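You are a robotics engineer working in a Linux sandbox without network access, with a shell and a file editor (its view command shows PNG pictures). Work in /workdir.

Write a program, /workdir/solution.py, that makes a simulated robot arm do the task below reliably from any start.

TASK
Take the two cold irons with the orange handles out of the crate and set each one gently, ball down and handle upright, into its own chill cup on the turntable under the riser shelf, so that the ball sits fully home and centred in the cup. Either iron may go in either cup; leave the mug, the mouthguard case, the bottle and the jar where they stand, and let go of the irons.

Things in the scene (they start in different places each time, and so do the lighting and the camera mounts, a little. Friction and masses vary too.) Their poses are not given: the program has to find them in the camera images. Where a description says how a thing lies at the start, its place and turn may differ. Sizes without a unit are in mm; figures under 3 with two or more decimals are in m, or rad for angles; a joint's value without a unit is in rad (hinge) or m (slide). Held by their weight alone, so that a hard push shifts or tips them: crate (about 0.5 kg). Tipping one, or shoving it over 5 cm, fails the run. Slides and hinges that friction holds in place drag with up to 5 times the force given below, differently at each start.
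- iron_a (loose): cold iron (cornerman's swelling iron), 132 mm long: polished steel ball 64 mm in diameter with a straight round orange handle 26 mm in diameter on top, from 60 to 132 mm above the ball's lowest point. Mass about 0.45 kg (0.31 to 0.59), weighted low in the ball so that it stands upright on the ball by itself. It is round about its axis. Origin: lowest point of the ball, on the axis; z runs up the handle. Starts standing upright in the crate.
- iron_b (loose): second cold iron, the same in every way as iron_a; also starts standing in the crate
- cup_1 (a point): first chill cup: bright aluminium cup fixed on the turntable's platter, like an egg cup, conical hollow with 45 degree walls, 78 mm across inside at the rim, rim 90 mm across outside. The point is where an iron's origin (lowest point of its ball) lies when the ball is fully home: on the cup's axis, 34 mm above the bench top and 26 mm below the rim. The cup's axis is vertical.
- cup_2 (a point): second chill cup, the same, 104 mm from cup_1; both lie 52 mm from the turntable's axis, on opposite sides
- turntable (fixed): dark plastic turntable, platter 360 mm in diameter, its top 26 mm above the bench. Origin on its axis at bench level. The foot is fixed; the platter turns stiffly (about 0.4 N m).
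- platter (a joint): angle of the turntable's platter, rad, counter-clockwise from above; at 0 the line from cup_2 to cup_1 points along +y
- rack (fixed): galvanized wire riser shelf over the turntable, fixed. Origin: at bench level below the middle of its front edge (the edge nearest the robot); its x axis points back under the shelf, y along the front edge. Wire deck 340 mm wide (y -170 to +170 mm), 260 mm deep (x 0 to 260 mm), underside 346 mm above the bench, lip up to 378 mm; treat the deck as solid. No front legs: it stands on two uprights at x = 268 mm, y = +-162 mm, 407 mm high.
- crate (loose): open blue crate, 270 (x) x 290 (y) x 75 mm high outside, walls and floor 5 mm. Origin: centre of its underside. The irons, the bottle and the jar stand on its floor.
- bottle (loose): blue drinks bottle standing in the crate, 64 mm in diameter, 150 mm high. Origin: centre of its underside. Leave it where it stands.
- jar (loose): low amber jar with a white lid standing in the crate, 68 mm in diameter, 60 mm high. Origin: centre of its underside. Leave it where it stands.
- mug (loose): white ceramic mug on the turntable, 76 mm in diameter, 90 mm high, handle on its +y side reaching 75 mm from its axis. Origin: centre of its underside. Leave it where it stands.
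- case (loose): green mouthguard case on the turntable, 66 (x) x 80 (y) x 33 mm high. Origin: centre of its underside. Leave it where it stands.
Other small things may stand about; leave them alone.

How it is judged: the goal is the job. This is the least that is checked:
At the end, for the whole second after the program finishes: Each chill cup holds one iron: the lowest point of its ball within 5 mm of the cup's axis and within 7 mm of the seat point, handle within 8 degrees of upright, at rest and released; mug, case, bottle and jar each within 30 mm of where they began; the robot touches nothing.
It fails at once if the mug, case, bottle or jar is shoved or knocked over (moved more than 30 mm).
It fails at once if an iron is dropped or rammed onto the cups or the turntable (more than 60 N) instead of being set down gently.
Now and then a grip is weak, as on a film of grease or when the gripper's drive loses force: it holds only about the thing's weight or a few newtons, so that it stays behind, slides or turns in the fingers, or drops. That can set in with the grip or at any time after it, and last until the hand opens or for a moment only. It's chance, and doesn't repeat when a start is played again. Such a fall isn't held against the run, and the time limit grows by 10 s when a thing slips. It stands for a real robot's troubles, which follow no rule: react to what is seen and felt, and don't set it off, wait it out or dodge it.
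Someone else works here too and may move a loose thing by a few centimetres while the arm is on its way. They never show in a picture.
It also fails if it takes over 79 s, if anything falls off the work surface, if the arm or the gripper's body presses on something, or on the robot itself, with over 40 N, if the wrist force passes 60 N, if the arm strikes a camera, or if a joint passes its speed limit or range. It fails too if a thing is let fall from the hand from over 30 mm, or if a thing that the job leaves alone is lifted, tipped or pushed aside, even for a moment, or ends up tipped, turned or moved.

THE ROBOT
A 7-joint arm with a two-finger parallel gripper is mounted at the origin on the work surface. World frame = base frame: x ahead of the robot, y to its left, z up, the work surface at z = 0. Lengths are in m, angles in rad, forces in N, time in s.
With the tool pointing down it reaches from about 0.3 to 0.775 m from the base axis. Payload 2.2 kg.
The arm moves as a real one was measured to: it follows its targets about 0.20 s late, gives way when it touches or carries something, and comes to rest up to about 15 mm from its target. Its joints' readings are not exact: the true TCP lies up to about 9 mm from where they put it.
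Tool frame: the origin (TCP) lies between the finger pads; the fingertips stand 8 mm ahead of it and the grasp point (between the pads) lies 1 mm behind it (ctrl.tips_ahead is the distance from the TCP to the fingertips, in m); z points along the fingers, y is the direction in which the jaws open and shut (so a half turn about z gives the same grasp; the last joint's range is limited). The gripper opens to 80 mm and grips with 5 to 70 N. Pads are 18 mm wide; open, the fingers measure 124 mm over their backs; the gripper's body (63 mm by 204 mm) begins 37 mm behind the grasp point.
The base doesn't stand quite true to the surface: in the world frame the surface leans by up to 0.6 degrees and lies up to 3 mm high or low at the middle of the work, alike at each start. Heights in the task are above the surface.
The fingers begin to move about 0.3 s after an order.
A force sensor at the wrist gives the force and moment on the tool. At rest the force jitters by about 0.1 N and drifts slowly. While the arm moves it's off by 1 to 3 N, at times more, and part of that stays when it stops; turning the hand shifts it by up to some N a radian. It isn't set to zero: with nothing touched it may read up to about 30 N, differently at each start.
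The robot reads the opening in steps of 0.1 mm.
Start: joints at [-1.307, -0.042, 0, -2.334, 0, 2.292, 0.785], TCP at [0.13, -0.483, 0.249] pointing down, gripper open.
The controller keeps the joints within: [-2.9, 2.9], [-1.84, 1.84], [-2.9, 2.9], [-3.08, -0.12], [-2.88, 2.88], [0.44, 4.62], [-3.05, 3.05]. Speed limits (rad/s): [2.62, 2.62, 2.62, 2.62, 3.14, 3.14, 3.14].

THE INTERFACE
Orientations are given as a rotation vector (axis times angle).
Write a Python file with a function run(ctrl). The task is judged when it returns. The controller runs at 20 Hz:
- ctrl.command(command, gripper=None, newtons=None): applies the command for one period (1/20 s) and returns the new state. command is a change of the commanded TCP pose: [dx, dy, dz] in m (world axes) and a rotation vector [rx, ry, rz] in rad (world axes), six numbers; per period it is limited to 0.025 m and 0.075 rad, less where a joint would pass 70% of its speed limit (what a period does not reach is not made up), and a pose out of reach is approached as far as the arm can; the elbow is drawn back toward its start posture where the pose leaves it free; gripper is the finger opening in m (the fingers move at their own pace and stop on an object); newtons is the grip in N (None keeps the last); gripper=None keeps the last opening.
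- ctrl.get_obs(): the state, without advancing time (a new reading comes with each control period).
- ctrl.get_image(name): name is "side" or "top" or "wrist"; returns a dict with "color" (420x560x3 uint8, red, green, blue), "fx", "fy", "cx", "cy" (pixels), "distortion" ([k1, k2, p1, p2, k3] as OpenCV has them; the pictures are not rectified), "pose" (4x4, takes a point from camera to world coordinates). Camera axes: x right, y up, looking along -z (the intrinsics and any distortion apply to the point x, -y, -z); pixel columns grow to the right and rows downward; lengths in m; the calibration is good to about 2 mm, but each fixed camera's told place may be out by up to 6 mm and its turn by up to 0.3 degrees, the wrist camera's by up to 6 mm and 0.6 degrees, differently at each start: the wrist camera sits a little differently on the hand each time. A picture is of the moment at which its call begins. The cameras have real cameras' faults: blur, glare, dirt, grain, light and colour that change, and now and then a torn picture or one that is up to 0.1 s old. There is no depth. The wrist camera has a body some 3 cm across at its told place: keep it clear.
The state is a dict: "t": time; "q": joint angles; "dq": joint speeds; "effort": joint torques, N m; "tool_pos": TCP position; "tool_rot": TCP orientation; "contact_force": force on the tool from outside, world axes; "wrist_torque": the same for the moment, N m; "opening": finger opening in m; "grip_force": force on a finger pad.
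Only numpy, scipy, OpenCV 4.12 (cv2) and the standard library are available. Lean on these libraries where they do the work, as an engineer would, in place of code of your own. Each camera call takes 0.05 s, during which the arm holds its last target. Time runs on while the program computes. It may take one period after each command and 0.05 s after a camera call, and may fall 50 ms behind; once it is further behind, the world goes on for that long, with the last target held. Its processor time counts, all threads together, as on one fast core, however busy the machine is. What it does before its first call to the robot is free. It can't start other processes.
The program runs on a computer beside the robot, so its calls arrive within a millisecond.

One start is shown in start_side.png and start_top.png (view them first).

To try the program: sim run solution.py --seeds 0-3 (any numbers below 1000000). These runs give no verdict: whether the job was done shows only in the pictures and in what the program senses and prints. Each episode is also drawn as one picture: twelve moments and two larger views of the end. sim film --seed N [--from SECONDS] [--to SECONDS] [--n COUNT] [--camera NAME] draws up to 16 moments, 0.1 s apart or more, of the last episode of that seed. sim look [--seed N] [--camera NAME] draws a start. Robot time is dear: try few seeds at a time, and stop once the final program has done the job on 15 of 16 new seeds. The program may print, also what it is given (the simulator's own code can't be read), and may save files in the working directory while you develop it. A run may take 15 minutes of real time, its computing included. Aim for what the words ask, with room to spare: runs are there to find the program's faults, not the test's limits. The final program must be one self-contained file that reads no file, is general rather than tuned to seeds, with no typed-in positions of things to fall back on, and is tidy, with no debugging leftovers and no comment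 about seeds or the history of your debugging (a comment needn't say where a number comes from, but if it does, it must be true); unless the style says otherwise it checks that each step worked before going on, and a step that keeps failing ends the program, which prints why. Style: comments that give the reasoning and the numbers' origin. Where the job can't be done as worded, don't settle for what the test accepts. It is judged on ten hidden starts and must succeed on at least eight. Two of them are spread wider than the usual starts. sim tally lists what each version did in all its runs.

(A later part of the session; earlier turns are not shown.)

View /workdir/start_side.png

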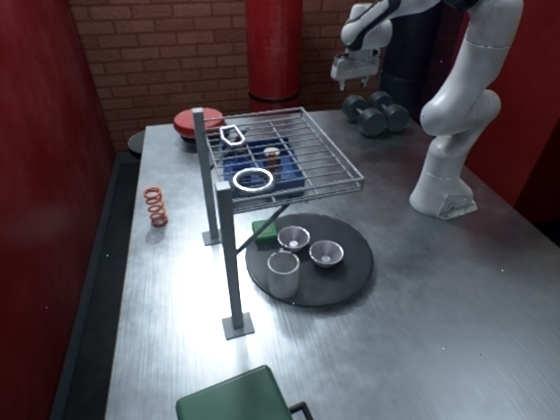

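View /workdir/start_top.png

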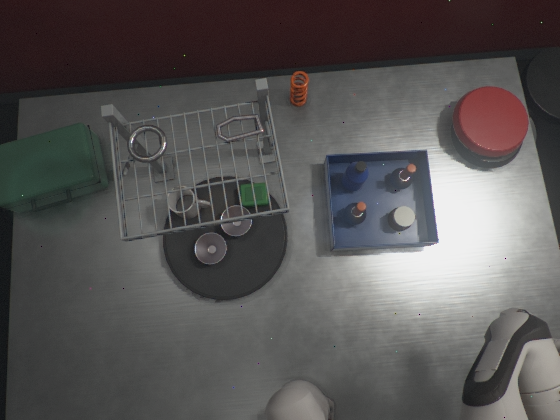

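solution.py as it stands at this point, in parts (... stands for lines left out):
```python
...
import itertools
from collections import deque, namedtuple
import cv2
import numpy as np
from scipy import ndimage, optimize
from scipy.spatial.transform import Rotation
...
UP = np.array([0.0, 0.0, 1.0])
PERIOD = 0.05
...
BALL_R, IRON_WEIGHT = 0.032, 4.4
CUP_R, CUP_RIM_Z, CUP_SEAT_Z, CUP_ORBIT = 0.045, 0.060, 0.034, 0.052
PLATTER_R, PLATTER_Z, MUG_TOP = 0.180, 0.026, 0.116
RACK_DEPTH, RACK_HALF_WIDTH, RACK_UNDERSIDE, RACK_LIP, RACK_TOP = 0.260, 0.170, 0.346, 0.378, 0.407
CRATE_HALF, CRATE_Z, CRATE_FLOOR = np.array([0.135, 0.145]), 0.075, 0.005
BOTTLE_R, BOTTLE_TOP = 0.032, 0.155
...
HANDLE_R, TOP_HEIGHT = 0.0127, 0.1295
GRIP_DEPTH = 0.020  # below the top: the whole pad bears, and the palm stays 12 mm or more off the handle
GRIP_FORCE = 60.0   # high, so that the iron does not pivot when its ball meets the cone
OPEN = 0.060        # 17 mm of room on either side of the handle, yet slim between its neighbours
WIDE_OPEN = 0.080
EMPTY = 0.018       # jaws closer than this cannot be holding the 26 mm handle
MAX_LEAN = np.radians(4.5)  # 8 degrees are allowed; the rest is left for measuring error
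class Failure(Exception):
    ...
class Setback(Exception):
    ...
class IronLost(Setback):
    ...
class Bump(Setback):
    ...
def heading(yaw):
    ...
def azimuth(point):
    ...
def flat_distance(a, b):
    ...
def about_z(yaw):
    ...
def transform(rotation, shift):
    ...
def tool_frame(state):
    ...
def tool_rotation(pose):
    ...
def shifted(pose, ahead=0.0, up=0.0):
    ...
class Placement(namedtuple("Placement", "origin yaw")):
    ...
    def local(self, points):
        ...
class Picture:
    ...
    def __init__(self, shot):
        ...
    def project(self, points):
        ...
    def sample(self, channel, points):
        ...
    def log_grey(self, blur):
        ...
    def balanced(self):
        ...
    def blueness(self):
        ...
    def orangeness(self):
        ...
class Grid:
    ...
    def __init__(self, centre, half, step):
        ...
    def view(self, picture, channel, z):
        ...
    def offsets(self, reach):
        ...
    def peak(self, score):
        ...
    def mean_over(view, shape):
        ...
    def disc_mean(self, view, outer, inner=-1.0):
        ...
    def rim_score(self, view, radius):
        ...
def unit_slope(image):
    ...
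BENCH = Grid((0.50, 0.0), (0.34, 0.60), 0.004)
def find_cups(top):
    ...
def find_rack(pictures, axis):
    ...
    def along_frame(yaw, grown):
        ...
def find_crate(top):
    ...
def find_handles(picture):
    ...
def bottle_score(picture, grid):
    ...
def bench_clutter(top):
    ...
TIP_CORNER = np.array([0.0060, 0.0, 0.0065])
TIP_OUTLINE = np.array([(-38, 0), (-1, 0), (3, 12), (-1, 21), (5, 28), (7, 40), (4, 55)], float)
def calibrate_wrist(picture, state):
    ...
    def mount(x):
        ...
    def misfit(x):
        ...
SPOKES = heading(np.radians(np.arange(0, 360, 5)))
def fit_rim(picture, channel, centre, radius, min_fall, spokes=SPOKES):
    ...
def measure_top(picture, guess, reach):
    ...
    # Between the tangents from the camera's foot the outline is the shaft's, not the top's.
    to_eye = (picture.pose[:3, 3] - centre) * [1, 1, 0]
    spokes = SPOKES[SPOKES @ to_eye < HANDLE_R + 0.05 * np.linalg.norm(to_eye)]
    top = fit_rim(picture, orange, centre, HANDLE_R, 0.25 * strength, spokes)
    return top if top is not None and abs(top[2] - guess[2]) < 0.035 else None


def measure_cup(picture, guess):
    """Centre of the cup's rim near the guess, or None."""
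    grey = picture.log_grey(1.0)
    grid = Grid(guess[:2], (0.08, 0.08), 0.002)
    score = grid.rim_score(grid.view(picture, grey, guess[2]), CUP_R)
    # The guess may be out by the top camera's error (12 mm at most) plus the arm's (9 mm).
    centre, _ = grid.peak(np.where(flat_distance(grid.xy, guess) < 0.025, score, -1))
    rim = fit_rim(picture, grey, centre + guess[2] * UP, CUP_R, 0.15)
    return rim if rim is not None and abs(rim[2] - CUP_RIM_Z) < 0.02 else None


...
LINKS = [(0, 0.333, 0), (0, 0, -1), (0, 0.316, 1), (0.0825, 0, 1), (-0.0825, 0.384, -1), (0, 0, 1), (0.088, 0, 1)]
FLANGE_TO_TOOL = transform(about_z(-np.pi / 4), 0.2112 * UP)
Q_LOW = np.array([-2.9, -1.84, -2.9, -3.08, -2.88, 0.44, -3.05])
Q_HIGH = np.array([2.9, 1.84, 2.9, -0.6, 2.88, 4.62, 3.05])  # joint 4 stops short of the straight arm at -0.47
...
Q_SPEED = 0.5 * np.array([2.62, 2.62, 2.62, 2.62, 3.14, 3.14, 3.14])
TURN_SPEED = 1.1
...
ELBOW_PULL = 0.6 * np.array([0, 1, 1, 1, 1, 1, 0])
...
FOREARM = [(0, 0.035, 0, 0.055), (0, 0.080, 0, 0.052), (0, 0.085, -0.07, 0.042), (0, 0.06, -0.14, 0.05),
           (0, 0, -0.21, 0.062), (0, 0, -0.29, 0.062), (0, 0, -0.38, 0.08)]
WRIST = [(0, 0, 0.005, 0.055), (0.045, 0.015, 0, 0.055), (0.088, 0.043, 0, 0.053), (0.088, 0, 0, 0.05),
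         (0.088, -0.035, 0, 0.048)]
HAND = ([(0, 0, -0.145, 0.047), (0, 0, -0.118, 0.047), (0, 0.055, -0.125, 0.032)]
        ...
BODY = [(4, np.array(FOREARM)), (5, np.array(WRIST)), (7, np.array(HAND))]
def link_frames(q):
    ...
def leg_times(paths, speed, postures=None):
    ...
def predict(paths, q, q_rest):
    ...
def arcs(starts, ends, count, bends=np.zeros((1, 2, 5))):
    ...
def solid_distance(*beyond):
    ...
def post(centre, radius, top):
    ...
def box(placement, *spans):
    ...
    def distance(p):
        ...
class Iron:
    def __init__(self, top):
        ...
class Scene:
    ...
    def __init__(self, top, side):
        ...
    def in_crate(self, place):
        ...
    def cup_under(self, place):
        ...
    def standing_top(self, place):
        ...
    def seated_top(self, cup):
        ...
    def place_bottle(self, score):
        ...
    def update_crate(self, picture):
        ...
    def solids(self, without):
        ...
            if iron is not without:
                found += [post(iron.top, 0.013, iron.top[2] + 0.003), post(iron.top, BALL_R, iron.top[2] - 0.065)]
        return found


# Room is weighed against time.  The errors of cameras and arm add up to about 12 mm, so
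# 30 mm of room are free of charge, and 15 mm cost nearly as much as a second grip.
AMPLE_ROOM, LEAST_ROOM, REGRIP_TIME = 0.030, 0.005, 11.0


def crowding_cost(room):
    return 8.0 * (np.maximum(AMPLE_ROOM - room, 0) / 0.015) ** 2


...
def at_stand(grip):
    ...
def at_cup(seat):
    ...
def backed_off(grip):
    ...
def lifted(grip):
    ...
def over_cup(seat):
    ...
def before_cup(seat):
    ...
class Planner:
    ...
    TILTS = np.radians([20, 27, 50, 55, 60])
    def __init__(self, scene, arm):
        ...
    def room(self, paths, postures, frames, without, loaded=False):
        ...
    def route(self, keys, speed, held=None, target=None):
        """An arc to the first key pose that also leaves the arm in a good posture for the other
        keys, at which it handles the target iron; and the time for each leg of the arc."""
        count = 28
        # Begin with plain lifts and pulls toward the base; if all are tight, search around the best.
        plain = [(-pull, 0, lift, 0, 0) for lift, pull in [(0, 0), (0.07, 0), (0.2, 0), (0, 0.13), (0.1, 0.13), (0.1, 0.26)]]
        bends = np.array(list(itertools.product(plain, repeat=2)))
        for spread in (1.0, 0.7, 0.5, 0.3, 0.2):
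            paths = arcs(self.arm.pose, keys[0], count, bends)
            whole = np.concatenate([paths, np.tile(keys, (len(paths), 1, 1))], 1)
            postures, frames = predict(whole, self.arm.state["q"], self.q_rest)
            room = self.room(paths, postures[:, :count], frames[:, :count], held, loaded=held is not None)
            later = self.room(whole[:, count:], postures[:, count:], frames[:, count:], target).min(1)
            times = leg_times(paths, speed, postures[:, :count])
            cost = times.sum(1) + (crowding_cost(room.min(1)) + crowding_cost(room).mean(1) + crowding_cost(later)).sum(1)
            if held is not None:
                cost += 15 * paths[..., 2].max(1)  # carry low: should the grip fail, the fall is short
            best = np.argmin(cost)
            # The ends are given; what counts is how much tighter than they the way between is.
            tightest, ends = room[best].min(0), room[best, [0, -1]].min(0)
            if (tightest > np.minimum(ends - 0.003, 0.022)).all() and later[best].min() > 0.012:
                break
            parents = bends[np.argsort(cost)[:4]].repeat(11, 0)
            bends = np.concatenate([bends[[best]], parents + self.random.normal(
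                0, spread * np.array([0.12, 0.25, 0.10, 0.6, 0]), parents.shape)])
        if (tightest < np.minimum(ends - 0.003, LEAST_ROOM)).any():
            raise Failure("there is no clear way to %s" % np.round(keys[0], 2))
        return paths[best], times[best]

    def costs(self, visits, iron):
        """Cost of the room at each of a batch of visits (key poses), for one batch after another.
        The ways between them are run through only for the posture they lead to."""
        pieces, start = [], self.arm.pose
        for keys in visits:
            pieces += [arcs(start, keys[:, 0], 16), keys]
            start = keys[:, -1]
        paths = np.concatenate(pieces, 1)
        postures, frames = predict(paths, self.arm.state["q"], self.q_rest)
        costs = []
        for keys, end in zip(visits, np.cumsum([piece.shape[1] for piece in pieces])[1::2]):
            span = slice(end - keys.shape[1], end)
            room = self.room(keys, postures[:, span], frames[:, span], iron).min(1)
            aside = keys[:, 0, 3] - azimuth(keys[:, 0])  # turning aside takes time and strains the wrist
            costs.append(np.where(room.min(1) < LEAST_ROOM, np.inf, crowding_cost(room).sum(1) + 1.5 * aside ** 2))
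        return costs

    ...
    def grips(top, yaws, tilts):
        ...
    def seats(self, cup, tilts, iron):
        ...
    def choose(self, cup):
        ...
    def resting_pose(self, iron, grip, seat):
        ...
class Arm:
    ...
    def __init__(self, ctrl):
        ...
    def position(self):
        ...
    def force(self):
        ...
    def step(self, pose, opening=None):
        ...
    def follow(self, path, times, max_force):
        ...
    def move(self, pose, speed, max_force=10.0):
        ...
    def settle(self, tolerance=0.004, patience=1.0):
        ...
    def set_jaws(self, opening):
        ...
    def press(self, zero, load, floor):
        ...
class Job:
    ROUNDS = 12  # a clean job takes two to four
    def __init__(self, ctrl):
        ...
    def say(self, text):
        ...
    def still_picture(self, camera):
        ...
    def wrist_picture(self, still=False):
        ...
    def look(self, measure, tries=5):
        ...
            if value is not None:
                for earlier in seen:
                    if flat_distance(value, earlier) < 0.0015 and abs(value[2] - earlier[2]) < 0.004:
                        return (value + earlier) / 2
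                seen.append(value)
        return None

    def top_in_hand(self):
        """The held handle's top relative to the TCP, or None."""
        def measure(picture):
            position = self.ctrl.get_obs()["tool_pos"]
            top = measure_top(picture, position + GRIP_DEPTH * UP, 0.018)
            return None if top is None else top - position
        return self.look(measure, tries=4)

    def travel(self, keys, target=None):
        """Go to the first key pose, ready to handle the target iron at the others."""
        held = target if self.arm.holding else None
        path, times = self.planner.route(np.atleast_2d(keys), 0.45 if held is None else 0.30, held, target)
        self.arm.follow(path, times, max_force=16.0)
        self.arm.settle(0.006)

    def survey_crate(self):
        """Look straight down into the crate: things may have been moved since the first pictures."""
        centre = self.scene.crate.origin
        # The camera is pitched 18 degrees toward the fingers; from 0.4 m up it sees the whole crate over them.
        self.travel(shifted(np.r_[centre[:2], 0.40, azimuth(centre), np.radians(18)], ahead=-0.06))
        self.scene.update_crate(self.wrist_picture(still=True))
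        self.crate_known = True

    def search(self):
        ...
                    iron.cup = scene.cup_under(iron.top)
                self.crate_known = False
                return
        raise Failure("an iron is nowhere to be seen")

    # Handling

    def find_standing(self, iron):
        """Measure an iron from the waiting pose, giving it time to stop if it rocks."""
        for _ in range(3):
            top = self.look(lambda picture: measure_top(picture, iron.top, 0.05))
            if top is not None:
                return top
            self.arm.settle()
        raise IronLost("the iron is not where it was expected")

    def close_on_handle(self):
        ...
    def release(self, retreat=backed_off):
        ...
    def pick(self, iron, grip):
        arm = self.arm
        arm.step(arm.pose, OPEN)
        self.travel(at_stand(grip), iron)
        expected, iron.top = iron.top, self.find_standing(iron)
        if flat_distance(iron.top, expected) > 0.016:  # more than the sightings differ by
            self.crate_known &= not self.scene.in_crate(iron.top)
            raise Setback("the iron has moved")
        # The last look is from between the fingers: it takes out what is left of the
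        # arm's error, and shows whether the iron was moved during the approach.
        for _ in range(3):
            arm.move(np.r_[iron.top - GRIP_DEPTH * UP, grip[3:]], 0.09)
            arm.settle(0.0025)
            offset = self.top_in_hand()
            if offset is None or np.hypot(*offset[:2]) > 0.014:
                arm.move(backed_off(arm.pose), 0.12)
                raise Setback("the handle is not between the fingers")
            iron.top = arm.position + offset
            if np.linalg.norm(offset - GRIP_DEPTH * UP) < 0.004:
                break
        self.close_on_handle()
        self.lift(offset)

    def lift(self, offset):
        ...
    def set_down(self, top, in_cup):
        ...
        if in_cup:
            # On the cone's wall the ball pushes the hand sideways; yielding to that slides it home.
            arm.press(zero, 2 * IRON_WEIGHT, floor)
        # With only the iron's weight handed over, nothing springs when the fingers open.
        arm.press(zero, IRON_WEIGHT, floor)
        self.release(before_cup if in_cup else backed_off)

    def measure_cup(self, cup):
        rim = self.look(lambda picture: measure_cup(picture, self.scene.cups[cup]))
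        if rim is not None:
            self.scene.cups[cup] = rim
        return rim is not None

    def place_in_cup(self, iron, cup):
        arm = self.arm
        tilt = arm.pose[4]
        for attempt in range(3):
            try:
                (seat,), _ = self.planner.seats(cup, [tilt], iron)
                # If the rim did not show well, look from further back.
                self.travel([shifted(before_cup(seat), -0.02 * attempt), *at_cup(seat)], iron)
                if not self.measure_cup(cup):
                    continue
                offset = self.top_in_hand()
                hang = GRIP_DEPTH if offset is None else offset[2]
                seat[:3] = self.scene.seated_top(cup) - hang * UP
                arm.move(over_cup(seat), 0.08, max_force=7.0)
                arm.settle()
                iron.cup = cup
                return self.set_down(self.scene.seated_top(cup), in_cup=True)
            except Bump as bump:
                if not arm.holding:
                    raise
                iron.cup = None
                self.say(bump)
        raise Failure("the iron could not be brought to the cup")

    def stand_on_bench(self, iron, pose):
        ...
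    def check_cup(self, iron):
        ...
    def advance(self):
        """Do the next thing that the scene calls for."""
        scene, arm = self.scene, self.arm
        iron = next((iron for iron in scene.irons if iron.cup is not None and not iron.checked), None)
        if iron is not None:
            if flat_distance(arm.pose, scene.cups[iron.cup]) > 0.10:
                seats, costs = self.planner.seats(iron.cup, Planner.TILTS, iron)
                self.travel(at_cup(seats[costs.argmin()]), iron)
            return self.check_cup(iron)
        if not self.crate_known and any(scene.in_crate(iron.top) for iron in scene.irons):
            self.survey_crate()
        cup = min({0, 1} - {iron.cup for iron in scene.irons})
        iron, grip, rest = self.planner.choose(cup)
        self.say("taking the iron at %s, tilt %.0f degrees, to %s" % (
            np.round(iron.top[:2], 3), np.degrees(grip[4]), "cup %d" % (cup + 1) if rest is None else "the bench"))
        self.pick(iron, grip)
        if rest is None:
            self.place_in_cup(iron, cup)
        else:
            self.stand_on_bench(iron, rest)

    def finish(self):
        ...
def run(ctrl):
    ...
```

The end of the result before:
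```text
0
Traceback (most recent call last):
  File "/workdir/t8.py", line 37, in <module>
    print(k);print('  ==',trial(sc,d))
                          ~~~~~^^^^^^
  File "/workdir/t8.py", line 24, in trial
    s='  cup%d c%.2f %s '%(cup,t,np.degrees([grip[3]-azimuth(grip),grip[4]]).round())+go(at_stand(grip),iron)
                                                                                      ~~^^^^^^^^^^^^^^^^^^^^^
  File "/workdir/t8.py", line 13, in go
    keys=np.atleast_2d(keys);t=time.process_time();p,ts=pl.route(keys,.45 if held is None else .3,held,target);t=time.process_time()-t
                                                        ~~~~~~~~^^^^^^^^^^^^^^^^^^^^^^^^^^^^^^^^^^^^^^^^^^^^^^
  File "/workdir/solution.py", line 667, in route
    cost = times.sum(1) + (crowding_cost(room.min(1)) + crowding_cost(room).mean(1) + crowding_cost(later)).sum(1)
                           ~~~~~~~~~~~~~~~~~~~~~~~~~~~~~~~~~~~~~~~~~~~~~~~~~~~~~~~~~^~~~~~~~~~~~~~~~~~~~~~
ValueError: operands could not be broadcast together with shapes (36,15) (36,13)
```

```bash
cd /workdir; python3 - <<'E'
s=open('solution.py').read()
s=s.replace("cost = times.sum(1) + (crowding_cost(room.min(1)) + crowding_cost(room).mean(1) + crowding_cost(later)).sum(1)","""crowding = np.hstack([crowding_cost(room.min(1)), crowding_cost(room).mean(1), crowding_cost(later)])
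            cost = times.sum(1) + crowding.sum(1)""")
open('solution.py','w').write(s)
E
OMP_NUM_THREADS=1 python3 t8.py; wc -l solution.py
```

```text
0
  cup0 c0.16 [-24.  50.] [c0.05 1.4s 27joint z0.40 29crate q[-2.8  0.9  4. ]][c0.06 1.0s 25crate z0.24 30rear q[-2.4  0.4  3.7]] -5.0
  cup1 c0.11 [24. 20.] [c0.06 1.3s 30iron z0.20 28bottle q[-2.3  0.3  2.8]][c0.05 1.9s 23bottle z0.24 24deck q[-2.2 -0.8  2.7]] -24.0
  == (23, 'bottle', 0)
1
  cup0 c0.17 [-36.  50.] [c0.05 1.7s 34joint z0.40 25bottle q[-2.5  1.3  4.1]][c0.05 1.1s 25crate z0.23 30rear q[-2.3  1.2  3.9]] -26.0
  cup1 c0.10 [60. 50.] [c0.05 2.2s 29deck z0.30 19bottle q[-2.2 -0.3  2.7]][c0.05 2.8s 25crate z0.25 20up q[-1.7  0.4  2. ]] -85.0
  == (19, 'bottle', 0)
2
  cup0 c0.14 [ 0. 50.] [c0.05 1.0s 40reach z0.40 29crate q[-2.7  0.1  3.8]][c0.04 1.5s 25crate z0.24 30rear q[-2.2 -1.3  3.7]] 26.0
  cup1 c0.08 [12. 50.] [c0.05 1.0s 38deck z0.20 29crate q[-2.3 -0.3  3.6]][c0.05 1.8s 25crate z0.24 32iron q[-2.5 -0.2  3.7]] 4.0
  == (25, 'crate', 0)
3
  cup0 c0.17 [ 0. 50.] [c0.05 1.1s 39reach z0.41 29crate q[-2.6  0.1  3.8]][c0.06 1.6s 25crate z0.24 30rear q[-2.2 -1.2  3.7]] 24.0
  cup1 c0.09 [ 0. 50.] [c0.05 1.2s 33deck z0.20 29crate q[-2.4  0.2  3.7]][c0.05 2.1s 25crate z0.24 37iron q[-2.4 -0.7  3.7]] 12.0
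  == (25, 'crate', 0)
4
  cup0 c0.14 [12. 50.] [c0.05 1.4s 30joint z0.40 29crate q[-2.8 -0.6  4. ]][c0.05 1.5s 25crate z0.27 33rear q[-2.3  1.   3.8]] -18.0
  cup1 c0.10 [60. 50.] [c0.05 2.2s 40reach z0.21 29crate q[-1.4 -2.   4.2]][c0.04 3.5s 25crate z0.32 31iron q[-2.2  0.8  3.1]] -36.0
  == (25, 'crate', 0)
5
  cup0 c0.17 [-36.  50.] [c0.05 1.8s 32joint z0.41 28bottle q[-2.2  1.5  3.8]][c0.18 2.9s 22bottle z0.29 30rear q[-2.4 -0.8  3.8]] 13.0
  cup1 c0.10 [12. 27.] [c0.05 1.4s 23up z0.20 23bottle q[-2.5  0.2  3.1]][c0.29 2.1s 25joint z0.42 23deck q[-2.8  0.3  3.2]] 2.0
  == (22, 'bottle', 0)
6
  cup0 c0.16 [ 0. 50.] [c0.05 1.0s 39reach z0.40 29crate q[-2.6  0.1  3.8]][c0.05 1.5s 25crate z0.24 30rear q[-2.6 -1.   3.9]] 22.0
  cup1 c0.10 [ 0. 50.] [c0.05 1.0s 31joint z0.20 29crate q[-2.3  0.1  3.7]][c0.11 2.4s 25crate z0.22 31iron q[-1.8 -1.8  4.1]] 50.0
  == (25, 'crate', 0)
7
  cup0 c0.16 [48. 50.] [c0.05 2.2s 34joint z0.40 29crate q[-2.3 -1.6  4.1]][c0.30 2.6s 20joint z0.30 27joint q[-2.9  0.3  3.9]] -4.0
  cup1 c0.26 [-12.  20.] [c0.17 1.4s 25bottle z0.22 24bottle q[-2.4 -0.3  2.9]][c0.05 1.1s 25crate z0.24 40reach q[-2.3  0.1  2.8]] BENCH [ 0.48 -0.38  0.11 -0.67  0.35]
  cup1 c0.10 [ 0. 50.] [c0.05 0.6s 39iron z0.17 38crate q[-2.6  0.1  3.8]][c0.05 2.2s 29cups z0.31 29joint q[-2.9 -1.1  3.9]] 26.0
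  == (20, 'joint', 1)
8
  cup0 c0.17 [-12.  50.] [c0.05 1.2s 37joint z0.40 29crate q[-2.8  0.5  3.9]][c0.05 1.2s 25crate z0.23 33rear q[-2.7  0.8  3.9]] -17.0
  cup1 c0.26 [36. 20.] [c0.05 1.9s 27joint z0.20 29bottle q[-2.1  0.2  2.7]][c0.05 1.3s 25crate z0.30 40reach q[-2.5 -0.   2.9]] BENCH [ 0.35 -0.4   0.11 -0.85  0.35]
  cup1 c0.09 [ 0. 50.] [c0.05 0.6s 39iron z0.17 39joint q[-2.8 -0.   4. ]][c0.05 2.4s 26cups z0.24 30iron q[-2.2  1.5  4.1]] -37.0
  == (25, 'crate', 1)
9
  cup0 c0.15 [-48.  50.] [c0.05 1.9s 39joint z0.40 29crate q[-2.3  1.6  4.1]][c0.05 2.2s 24joint z0.32 30rear q[-2.7  0.3  3.5]] 29.0
  cup1 c0.24 [12. 20.] [c0.10 3.0s 24joint z0.31 30crate q[-2.3 -0.3  2.9]][c0.05 1.1s 25crate z0.21 40reach q[-2.1 -0.6  2.4]] BENCH [ 0.36  0.49  0.11 -0.1   0.35]
  cup1 c0.10 [12. 50.] [c0.05 2.0s 39iron z0.23 39reach q[-2.5 -0.5  3.8]][c0.06 2.9s 26cups z0.28 35rear q[-2.  -1.7  4.2]] 48.0
  == (24, 'joint', 1)
10
  cup0 c0.17 [24. 50.] [c0.12 2.1s 29joint z0.42 29crate q[-2.8 -0.9  4. ]][c0.06 1.3s 25crate z0.24 30rear q[-2.4 -0.4  3.7]] 6.0
  cup1 c0.09 [24. 50.] [c0.05 1.1s 29deck z0.20 29crate q[-2.9 -0.9  3.9]][c0.05 1.4s 25crate z0.24 40reach q[-2.8 -0.2  3.8]] 4.0
  == (25, 'crate', 0)
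11
  cup0 c0.17 [36. 50.] [c0.05 2.0s 37reach z0.42 30crate q[-2.1 -1.   3.1]][c0.22 2.4s 25crate z0.22 30rear q[-2.7  0.9  4. ]] -18.0
  cup1 c0.10 [24. 27.] [c0.27 2.4s 28deck z0.44 8bottle q[-2.1  0.2  2.9]][c0.22 2.7s 24deck z0.41 29deck q[-2.6 -0.2  2.9]] -39.0
  == (8, 'bottle', 0)
1136 solution.py
```

```bash
cd /workdir; python3 - <<'E'
s=open('solution.py').read()
def rep(a,b):
    global s
    assert s.count(a)==1,a
    s=s.replace(a,b)
rep('''    def costs(self, visits, iron):''','''    def tightest(self, keys, iron):
        """Least room at these key poses from the posture the arm really has, which may differ from the planned one."""
        postures, frames = predict(keys[None], self.arm.state["q"], self.q_rest)
        return self.room(keys[None], postures, frames, iron).min()

    def costs(self, visits, iron):''')
rep('''AMPLE_ROOM, LEAST_ROOM, REGRIP_TIME = 0.030, 0.005, 11.0''','''AMPLE_ROOM, LEAST_ROOM, REGRIP_TIME = 0.030, 0.008, 11.0''')
rep('''            raise Setback("the iron has moved")
''','''            raise Setback("the iron has moved")
        if self.planner.tightest(at_stand(grip), iron) < LEAST_ROOM + 0.004 * self.first_try(iron):
            raise Setback("the arm has arrived in an awkward posture")
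'''.replace(' + 0.004 * self.first_try(iron)',''))
rep('''if not self.measure_cup(cup):''','''if self.planner.tightest(at_cup(seat), iron) < LEAST_ROOM or not self.measure_cup(cup):''')
open('solution.py','w').write(s)
E
mkdir -p logs; cat > dev_tail.py <<'E'

# ---- development wrapper
import pickle, os, time as _time
_run=run
class Spy:
    def __init__(s,c): s.c=c;s.log=[];s.pics=[];s.job=None;s.notes=[]
    def get_obs(s): return s.c.get_obs()
    def get_image(s,n):
        t=s.c.get_obs();i=s.c.get_image(n);s.pics.append((t['t'],n,i,t));return i
    def command(s,*a):
        o=s.c.command(*a);A=s.job.arm;s.log.append(dict(o,pose=A.pose.copy(),trim=A.trim.copy(),cmd=a[0]));return o
def run(ctrl):
    np.set_printoptions(precision=1,suppress=True,linewidth=200)
    spy=Spy(ctrl);V=[]
    def note(x): V.append('%5.1f %s'%(ctrl.get_obs()['t'],x))
    def wrap(cls,name,f):
        g=getattr(cls,name)
        def h(self,*a,**k):
            r=g(self,*a,**k);note(name+' '+f(self,r,*a));return r
        setattr(cls,name,h)
    mm=lambda r:'None' if r is None else str(r*1000)
    wrap(Job,'top_in_hand',lambda s,r:mm(r));wrap(Job,'find_standing',lambda s,r,i:mm(r)+' vs '+mm(i.top))
    wrap(Job,'measure_cup',lambda s,r,c:str(r)+mm(s.scene.cups[c]))
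    wrap(Job,'travel',lambda s,r,*a:'q %s pred %s err %s'%(s.arm.state['q'],spy.qp,s.arm.error*1000))
    wrap(Job,'survey_crate',lambda s,r:'bottle %s irons %s'%(mm(s.scene.bottle),[mm(i.top) for i in s.scene.irons]))
    wrap(Planner,'tightest',lambda s,r,*a:'%.0f'%(r*1000))
    def rt(s,r,*a): spy.qp=predict(r[0][None],s.arm.state['q'],s.q_rest)[0][0,-1];return '%.1fs'%r[1].sum()
    wrap(Planner,'route',rt)
    wrap(Arm,'press',lambda s,r,z,l,f:'F %s pos %s rot %s'%(s.force-z,mm(s.position),np.degrees(s.error[3:])))
    wrap(Arm,'set_jaws',lambda s,r,o:'%.1f %.0fN'%(1000*s.state['opening'],s.state['grip_force']))
    #INJECT
    job=None
    try:
        job=Job(spy);spy.job=job;b0=job.scene.bottle.copy();note('bottle %s irons %s cups %s'%(mm(b0),[mm(i.top) for i in job.scene.irons],[mm(c) for c in job.scene.cups]));job.finish()
    except (Failure,Setback) as e: print('stopped:',e)
    except Exception:
        import traceback;print(traceback.format_exc())
    T=ctrl.get_obs()['t']
    for n in('top','side','wrist'): spy.get_image(n)
    key='%d'%(spy.pics[3][2]['pose'][0,3]*1e6)
    info=dict(log=spy.log,pics=spy.pics,notes=V,T=T)
    if job: info.update(mount=job.mount,cups=job.scene.cups,bottle=job.scene.bottle,rack=tuple(job.scene.rack),crate=tuple(job.scene.crate))
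    pickle.dump(info,open('/workdir/logs/%s.pkl'%key,'wb'));open('/workdir/logs/%s.txt'%key,'w').write('\n'.join(V)+'\n');print('log',key)
E
cat > go.sh <<'E'
cat solution.py dev_tail.py > dev.py; sim run dev.py --seeds $1
E
time sh go.sh 0-2; tail -n 80 logs/*.txt
```

```text
seed 0: stopped at 79.00 s: out of time (79.0 s, 0.74 s of it while the program computed)
  peaks (forces smoothed over 0.04 s; joint_speed as a share of its limit): {'wrist_N': 3.37, 'joint_speed': 0.56}
  printed:
      3.6 s  taking the iron at [ 0.5 -0. ], tilt 50 degrees, to cup 1
      8.9 s  the iron is not where it was expected
     15.5 s  taking the iron at [ 0.5 -0. ], tilt 50 degrees, to cup 1
     20.7 s  the iron is not where it was expected
     27.6 s  taking the iron at [ 0.5 -0. ], tilt 55 degrees, to cup 1
     31.9 s  the iron is not where it was expected
     38.0 s  taking the iron at [ 0.5 -0. ], tilt 50 degrees, to cup 1
     42.6 s  the iron is not where it was expected
     48.7 s  taking the iron at [ 0.5 -0. ], tilt 50 degrees, to cup 1
     53.7 s  the iron is not where it was expected
     59.8 s  taking the iron at [ 0.5 -0. ], tilt 50 degrees, to cup 1
     64.7 s  the iron is not where it was expected
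     70.8 s  taking the iron at [ 0.5 -0. ], tilt 50 degrees, to cup 1
     75.8 s  the iron is not where it was expected
seed 1: ran (53.93 s, 0.33 s of it while the program computed)
  peaks (forces smoothed over 0.04 s; joint_speed as a share of its limit): {'wrist_N': 6.45, 'joint_speed': 0.54}
  printed:
      4.3 s  taking the iron at [0.6 0.1], tilt 50 degrees, to cup 1
     26.9 s  iron in cup 1 leans 0.4 degrees
     26.9 s  taking the iron at [0.6 0.3], tilt 50 degrees, to cup 2
     52.4 s  iron in cup 2 leans 1.1 degrees
     52.4 s  both irons are home
    log 300619
seed 2: ran (53.14 s, 0.49 s of it while the program computed)
  peaks (forces smoothed over 0.04 s; joint_speed as a share of its limit): {'wrist_N': 6.45, 'joint_speed': 0.59}
  printed:
      3.6 s  taking the iron at [ 0.5 -0.1], tilt 50 degrees, to cup 1
     27.4 s  iron in cup 1 leans 1.6 degrees
     27.4 s  taking the iron at [ 0.6 -0.2], tilt 50 degrees, to cup 2
     51.6 s  iron in cup 2 leans 1.5 degrees
     51.6 s  both irons are home
    log 298437
seed 0 drawn, picture: /workdir/pics/film_16_0.png
seed 1 drawn, picture: /workdir/pics/film_16_1.png
seed 2 drawn, picture: /workdir/pics/film_16_2.png
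3 run
==> logs/298437.txt <==
  0.7 bottle [ 445. -217.    0.] irons ['[ 492.  -120.   134.5]', '[ 592.  -148.   134.5]'] cups ['[614.2 128.   60. ]', '[617.8 232.   60. ]']
  0.8 route 1.1s
  3.4 travel q [-0.6 -0.3  0.2 -2.3  0.1  2.3  0.7] pred [-0.7 -0.4  0.3 -2.3  0.1  2.3  0.7] err [-10.2   0.9  -1.3   0.8   0.1 -16.6]
  3.5 survey_crate bottle [ 448. -223.    0.] irons ['[ 492.  -124.   134.5]', '[ 596.  -156.   134.5]']
  3.6 route 1.7s
  6.8 travel q [ 0.3  0.3 -0.  -2.6  1.4  3.9  0.5] pred [ 0.2  0.4  0.  -2.6  1.3  3.9  0.5] err [ 0.8 -1.9 -5.2  4.3  0.5 -1.7]
  6.9 find_standing [ 495.9 -121.8  130.5] vs [ 492.  -124.   134.5]
  6.9 tightest 29
  9.3 top_in_hand [-2.   5.5 25.8]
 10.2 top_in_hand [-1.1 -1.4 18.8]
 11.0 set_jaws 25.0 60N
 12.4 top_in_hand [ 1.5 -0.7 16.9]
 13.3 route 1.1s
 15.9 travel q [ 1.5  0.6 -1.  -2.5  0.7  3.5  1. ] pred [ 1.5  0.6 -0.9 -2.5  0.8  3.5  0.9] err [ -2.5  -5.   -1.7 -10.    6.1  -7.5]
 15.9 tightest 26
 16.0 measure_cup True[614.5 131.9  60.9]
 16.1 top_in_hand [ 1.8  0.5 16.8]
 18.5 top_in_hand [ 2.1  0.4 15.9]
 22.9 press F [ 0.5 -0.4  8. ] pos [607.7 133.2 147.4] rot [-0.1  0.5 -0.4]
 24.3 press F [-0.7  0.1  5.4] pos [609.6 133.3 147.6] rot [ 0.1 -0.3  0.4]
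 25.0 set_jaws 58.5 0N
 27.3 find_standing [616.4 132.9 159.8] vs [614.5 131.9 164.4]
 27.4 measure_cup True[613.7 132.6  60.6]
 27.5 route 1.6s
 30.5 travel q [ 1.4 -0.9 -1.9 -2.2 -0.2  2.7 -0.5] pred [ 1.4 -1.1 -1.9 -2.2 -0.3  2.7 -0.5] err [  2.5   6.6  -4.5  53.6 -30.8   6.5]
 30.6 find_standing [ 591.8 -150.8  126.8] vs [ 596.  -156.   134.5]
 30.6 tightest 16
 33.1 top_in_hand [-4.1  1.6 22.4]
 33.9 top_in_hand [-1.8 -0.2 21.9]
 34.7 set_jaws 25.1 60N
 36.1 top_in_hand [-0.7 -0.2 22. ]
 37.1 route 3.4s
 42.0 travel q [-1.5 -1.2  1.9 -1.7  0.3  2.1  2.4] pred [-1.5 -1.2  1.9 -1.7  0.3  2.1  2.4] err [  6.3   4.5  -4.1 -11.3  -8.2  16. ]
 42.0 tightest 20
 42.1 measure_cup True[623.7 231.2  59.3]
 42.2 top_in_hand [-0.3  1.1 20.7]
 43.9 top_in_hand [-0.1  0.9 21.6]
 48.6 press F [0.3 0.3 8.4] pos [620.3 232.7 141.2] rot [0.4 0.5 0.3]
 49.1 press F [0.4 0.5 3.2] pos [620.4 232.8 141.6] rot [0.4 0.3 0.2]
 49.8 set_jaws 58.5 0N
 51.5 find_standing [624.1 229.7 161.8] vs [623.7 231.2 162.8]
 51.6 measure_cup True[623. 232.  60.]

==> logs/300619.txt <==
  0.7 bottle [702. 284.   0.] irons ['[596.  152.  134.5]', '[596.  272.  134.5]'] cups ['[ 633.1 -240.9   60. ]', '[ 574.9 -327.1   60. ]']
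  0.7 route 1.9s
  4.0 travel q [-0.  -0.   0.4 -2.  -0.   2.3  0.8] pred [-0.1 -0.   0.5 -2.   0.   2.3  0.8] err [-0.2 -2.1 -5.7  4.6  7.9  5.8]
  4.2 survey_crate bottle [717. 275.   0.] irons ['[608.  264.  134.5]', '[604.  136.  134.5]']
  4.3 route 1.1s
  6.9 travel q [ 0.2  0.4  0.1 -2.5  0.   3.8  0.7] pred [ 0.1  0.4  0.2 -2.6  0.1  3.8  0.7] err [-8.6 -0.4 -0.2  5.8  5.6  2.6]
  7.0 find_standing [602.3 148.7 129.8] vs [604.  136.  134.5]
  7.0 tightest 29
  9.5 top_in_hand [-4.9 -2.1 23. ]
 10.3 top_in_hand [-1.6  0.  19.8]
 11.1 set_jaws 25.1 60N
 12.4 top_in_hand [-1.   0.1 20.9]
 13.3 route 1.5s
 16.3 travel q [-0.7  0.5  0.  -2.2 -1.2  3.7  1.4] pred [-0.6  0.5 -0.1 -2.2 -1.2  3.8  1.4] err [-3.1  2.4 -3.1  3.   4.  -4.6]
 16.3 tightest 17
 16.4 measure_cup True[ 640.2 -242.4   59.2]
 16.5 top_in_hand [ 0.1 -0.7 20.2]
 19.1 top_in_hand [-1.3  0.1 19.6]
 22.8 press F [-0.1 -0.2  8.3] pos [ 639.  -248.4  145.6] rot [-0.   0.5 -0. ]
 23.8 press F [0.4 0.3 4.2] pos [ 640.2 -249.   145.9] rot [-0.1 -0.4 -0. ]
 24.5 set_jaws 58.5 0N
 26.8 find_standing [ 643.5 -249.3  163.1] vs [ 640.2 -242.4  162.7]
 26.9 measure_cup True[ 642.9 -248.9   60.7]
 26.9 route 1.3s
 29.7 travel q [ 0.1  0.5  0.4 -2.4  0.2  3.7  0.5] pred [-0.   0.5  0.5 -2.4  0.3  3.7  0.4] err [-1.9 -4.7  2.1 -9.6  1.1 -2.5]
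 29.8 find_standing [603.3 267.7 131.5] vs [608.  264.  134.5]
 29.8 tightest 29
 32.2 top_in_hand [-5.4 -1.6 20.9]
 33.0 top_in_hand [-0.7 -0.4 22. ]
 33.8 set_jaws 25.1 60N
 35.4 top_in_hand [-1.  -0.1 23. ]
 36.3 route 2.0s
 39.8 travel q [-0.4  0.4 -0.2 -2.5 -0.2  3.7  1. ] pred [-0.3  0.3 -0.3 -2.5 -0.2  3.7  1. ] err [-4.7  6.1 -2.9 12.2 22.   2.7]
 39.8 tightest 33
 39.9 measure_cup True[ 587.6 -332.4   63.2]
 40.0 top_in_hand [ 0.3 -0.3 22.1]
 42.7 top_in_hand [ 0.2  0.2 22. ]
 47.0 press F [ 0.7 -0.2  8.1] pos [ 582.5 -332.4  144.7] rot [ 0.3  0.8 -0. ]
 49.3 press F [ 0.2 -0.1  3.5] pos [ 583.5 -332.9  145.1] rot [ 0.2  0.4 -0. ]
 50.0 set_jaws 58.5 0N
 52.3 find_standing [ 588.2 -334.2  164.3] vs [ 587.6 -332.4  166.7]
 52.4 measure_cup True[ 586.5 -333.5   64.1]

real	2m35.300s
user	0m0.062s
sys	0m0.022s
```

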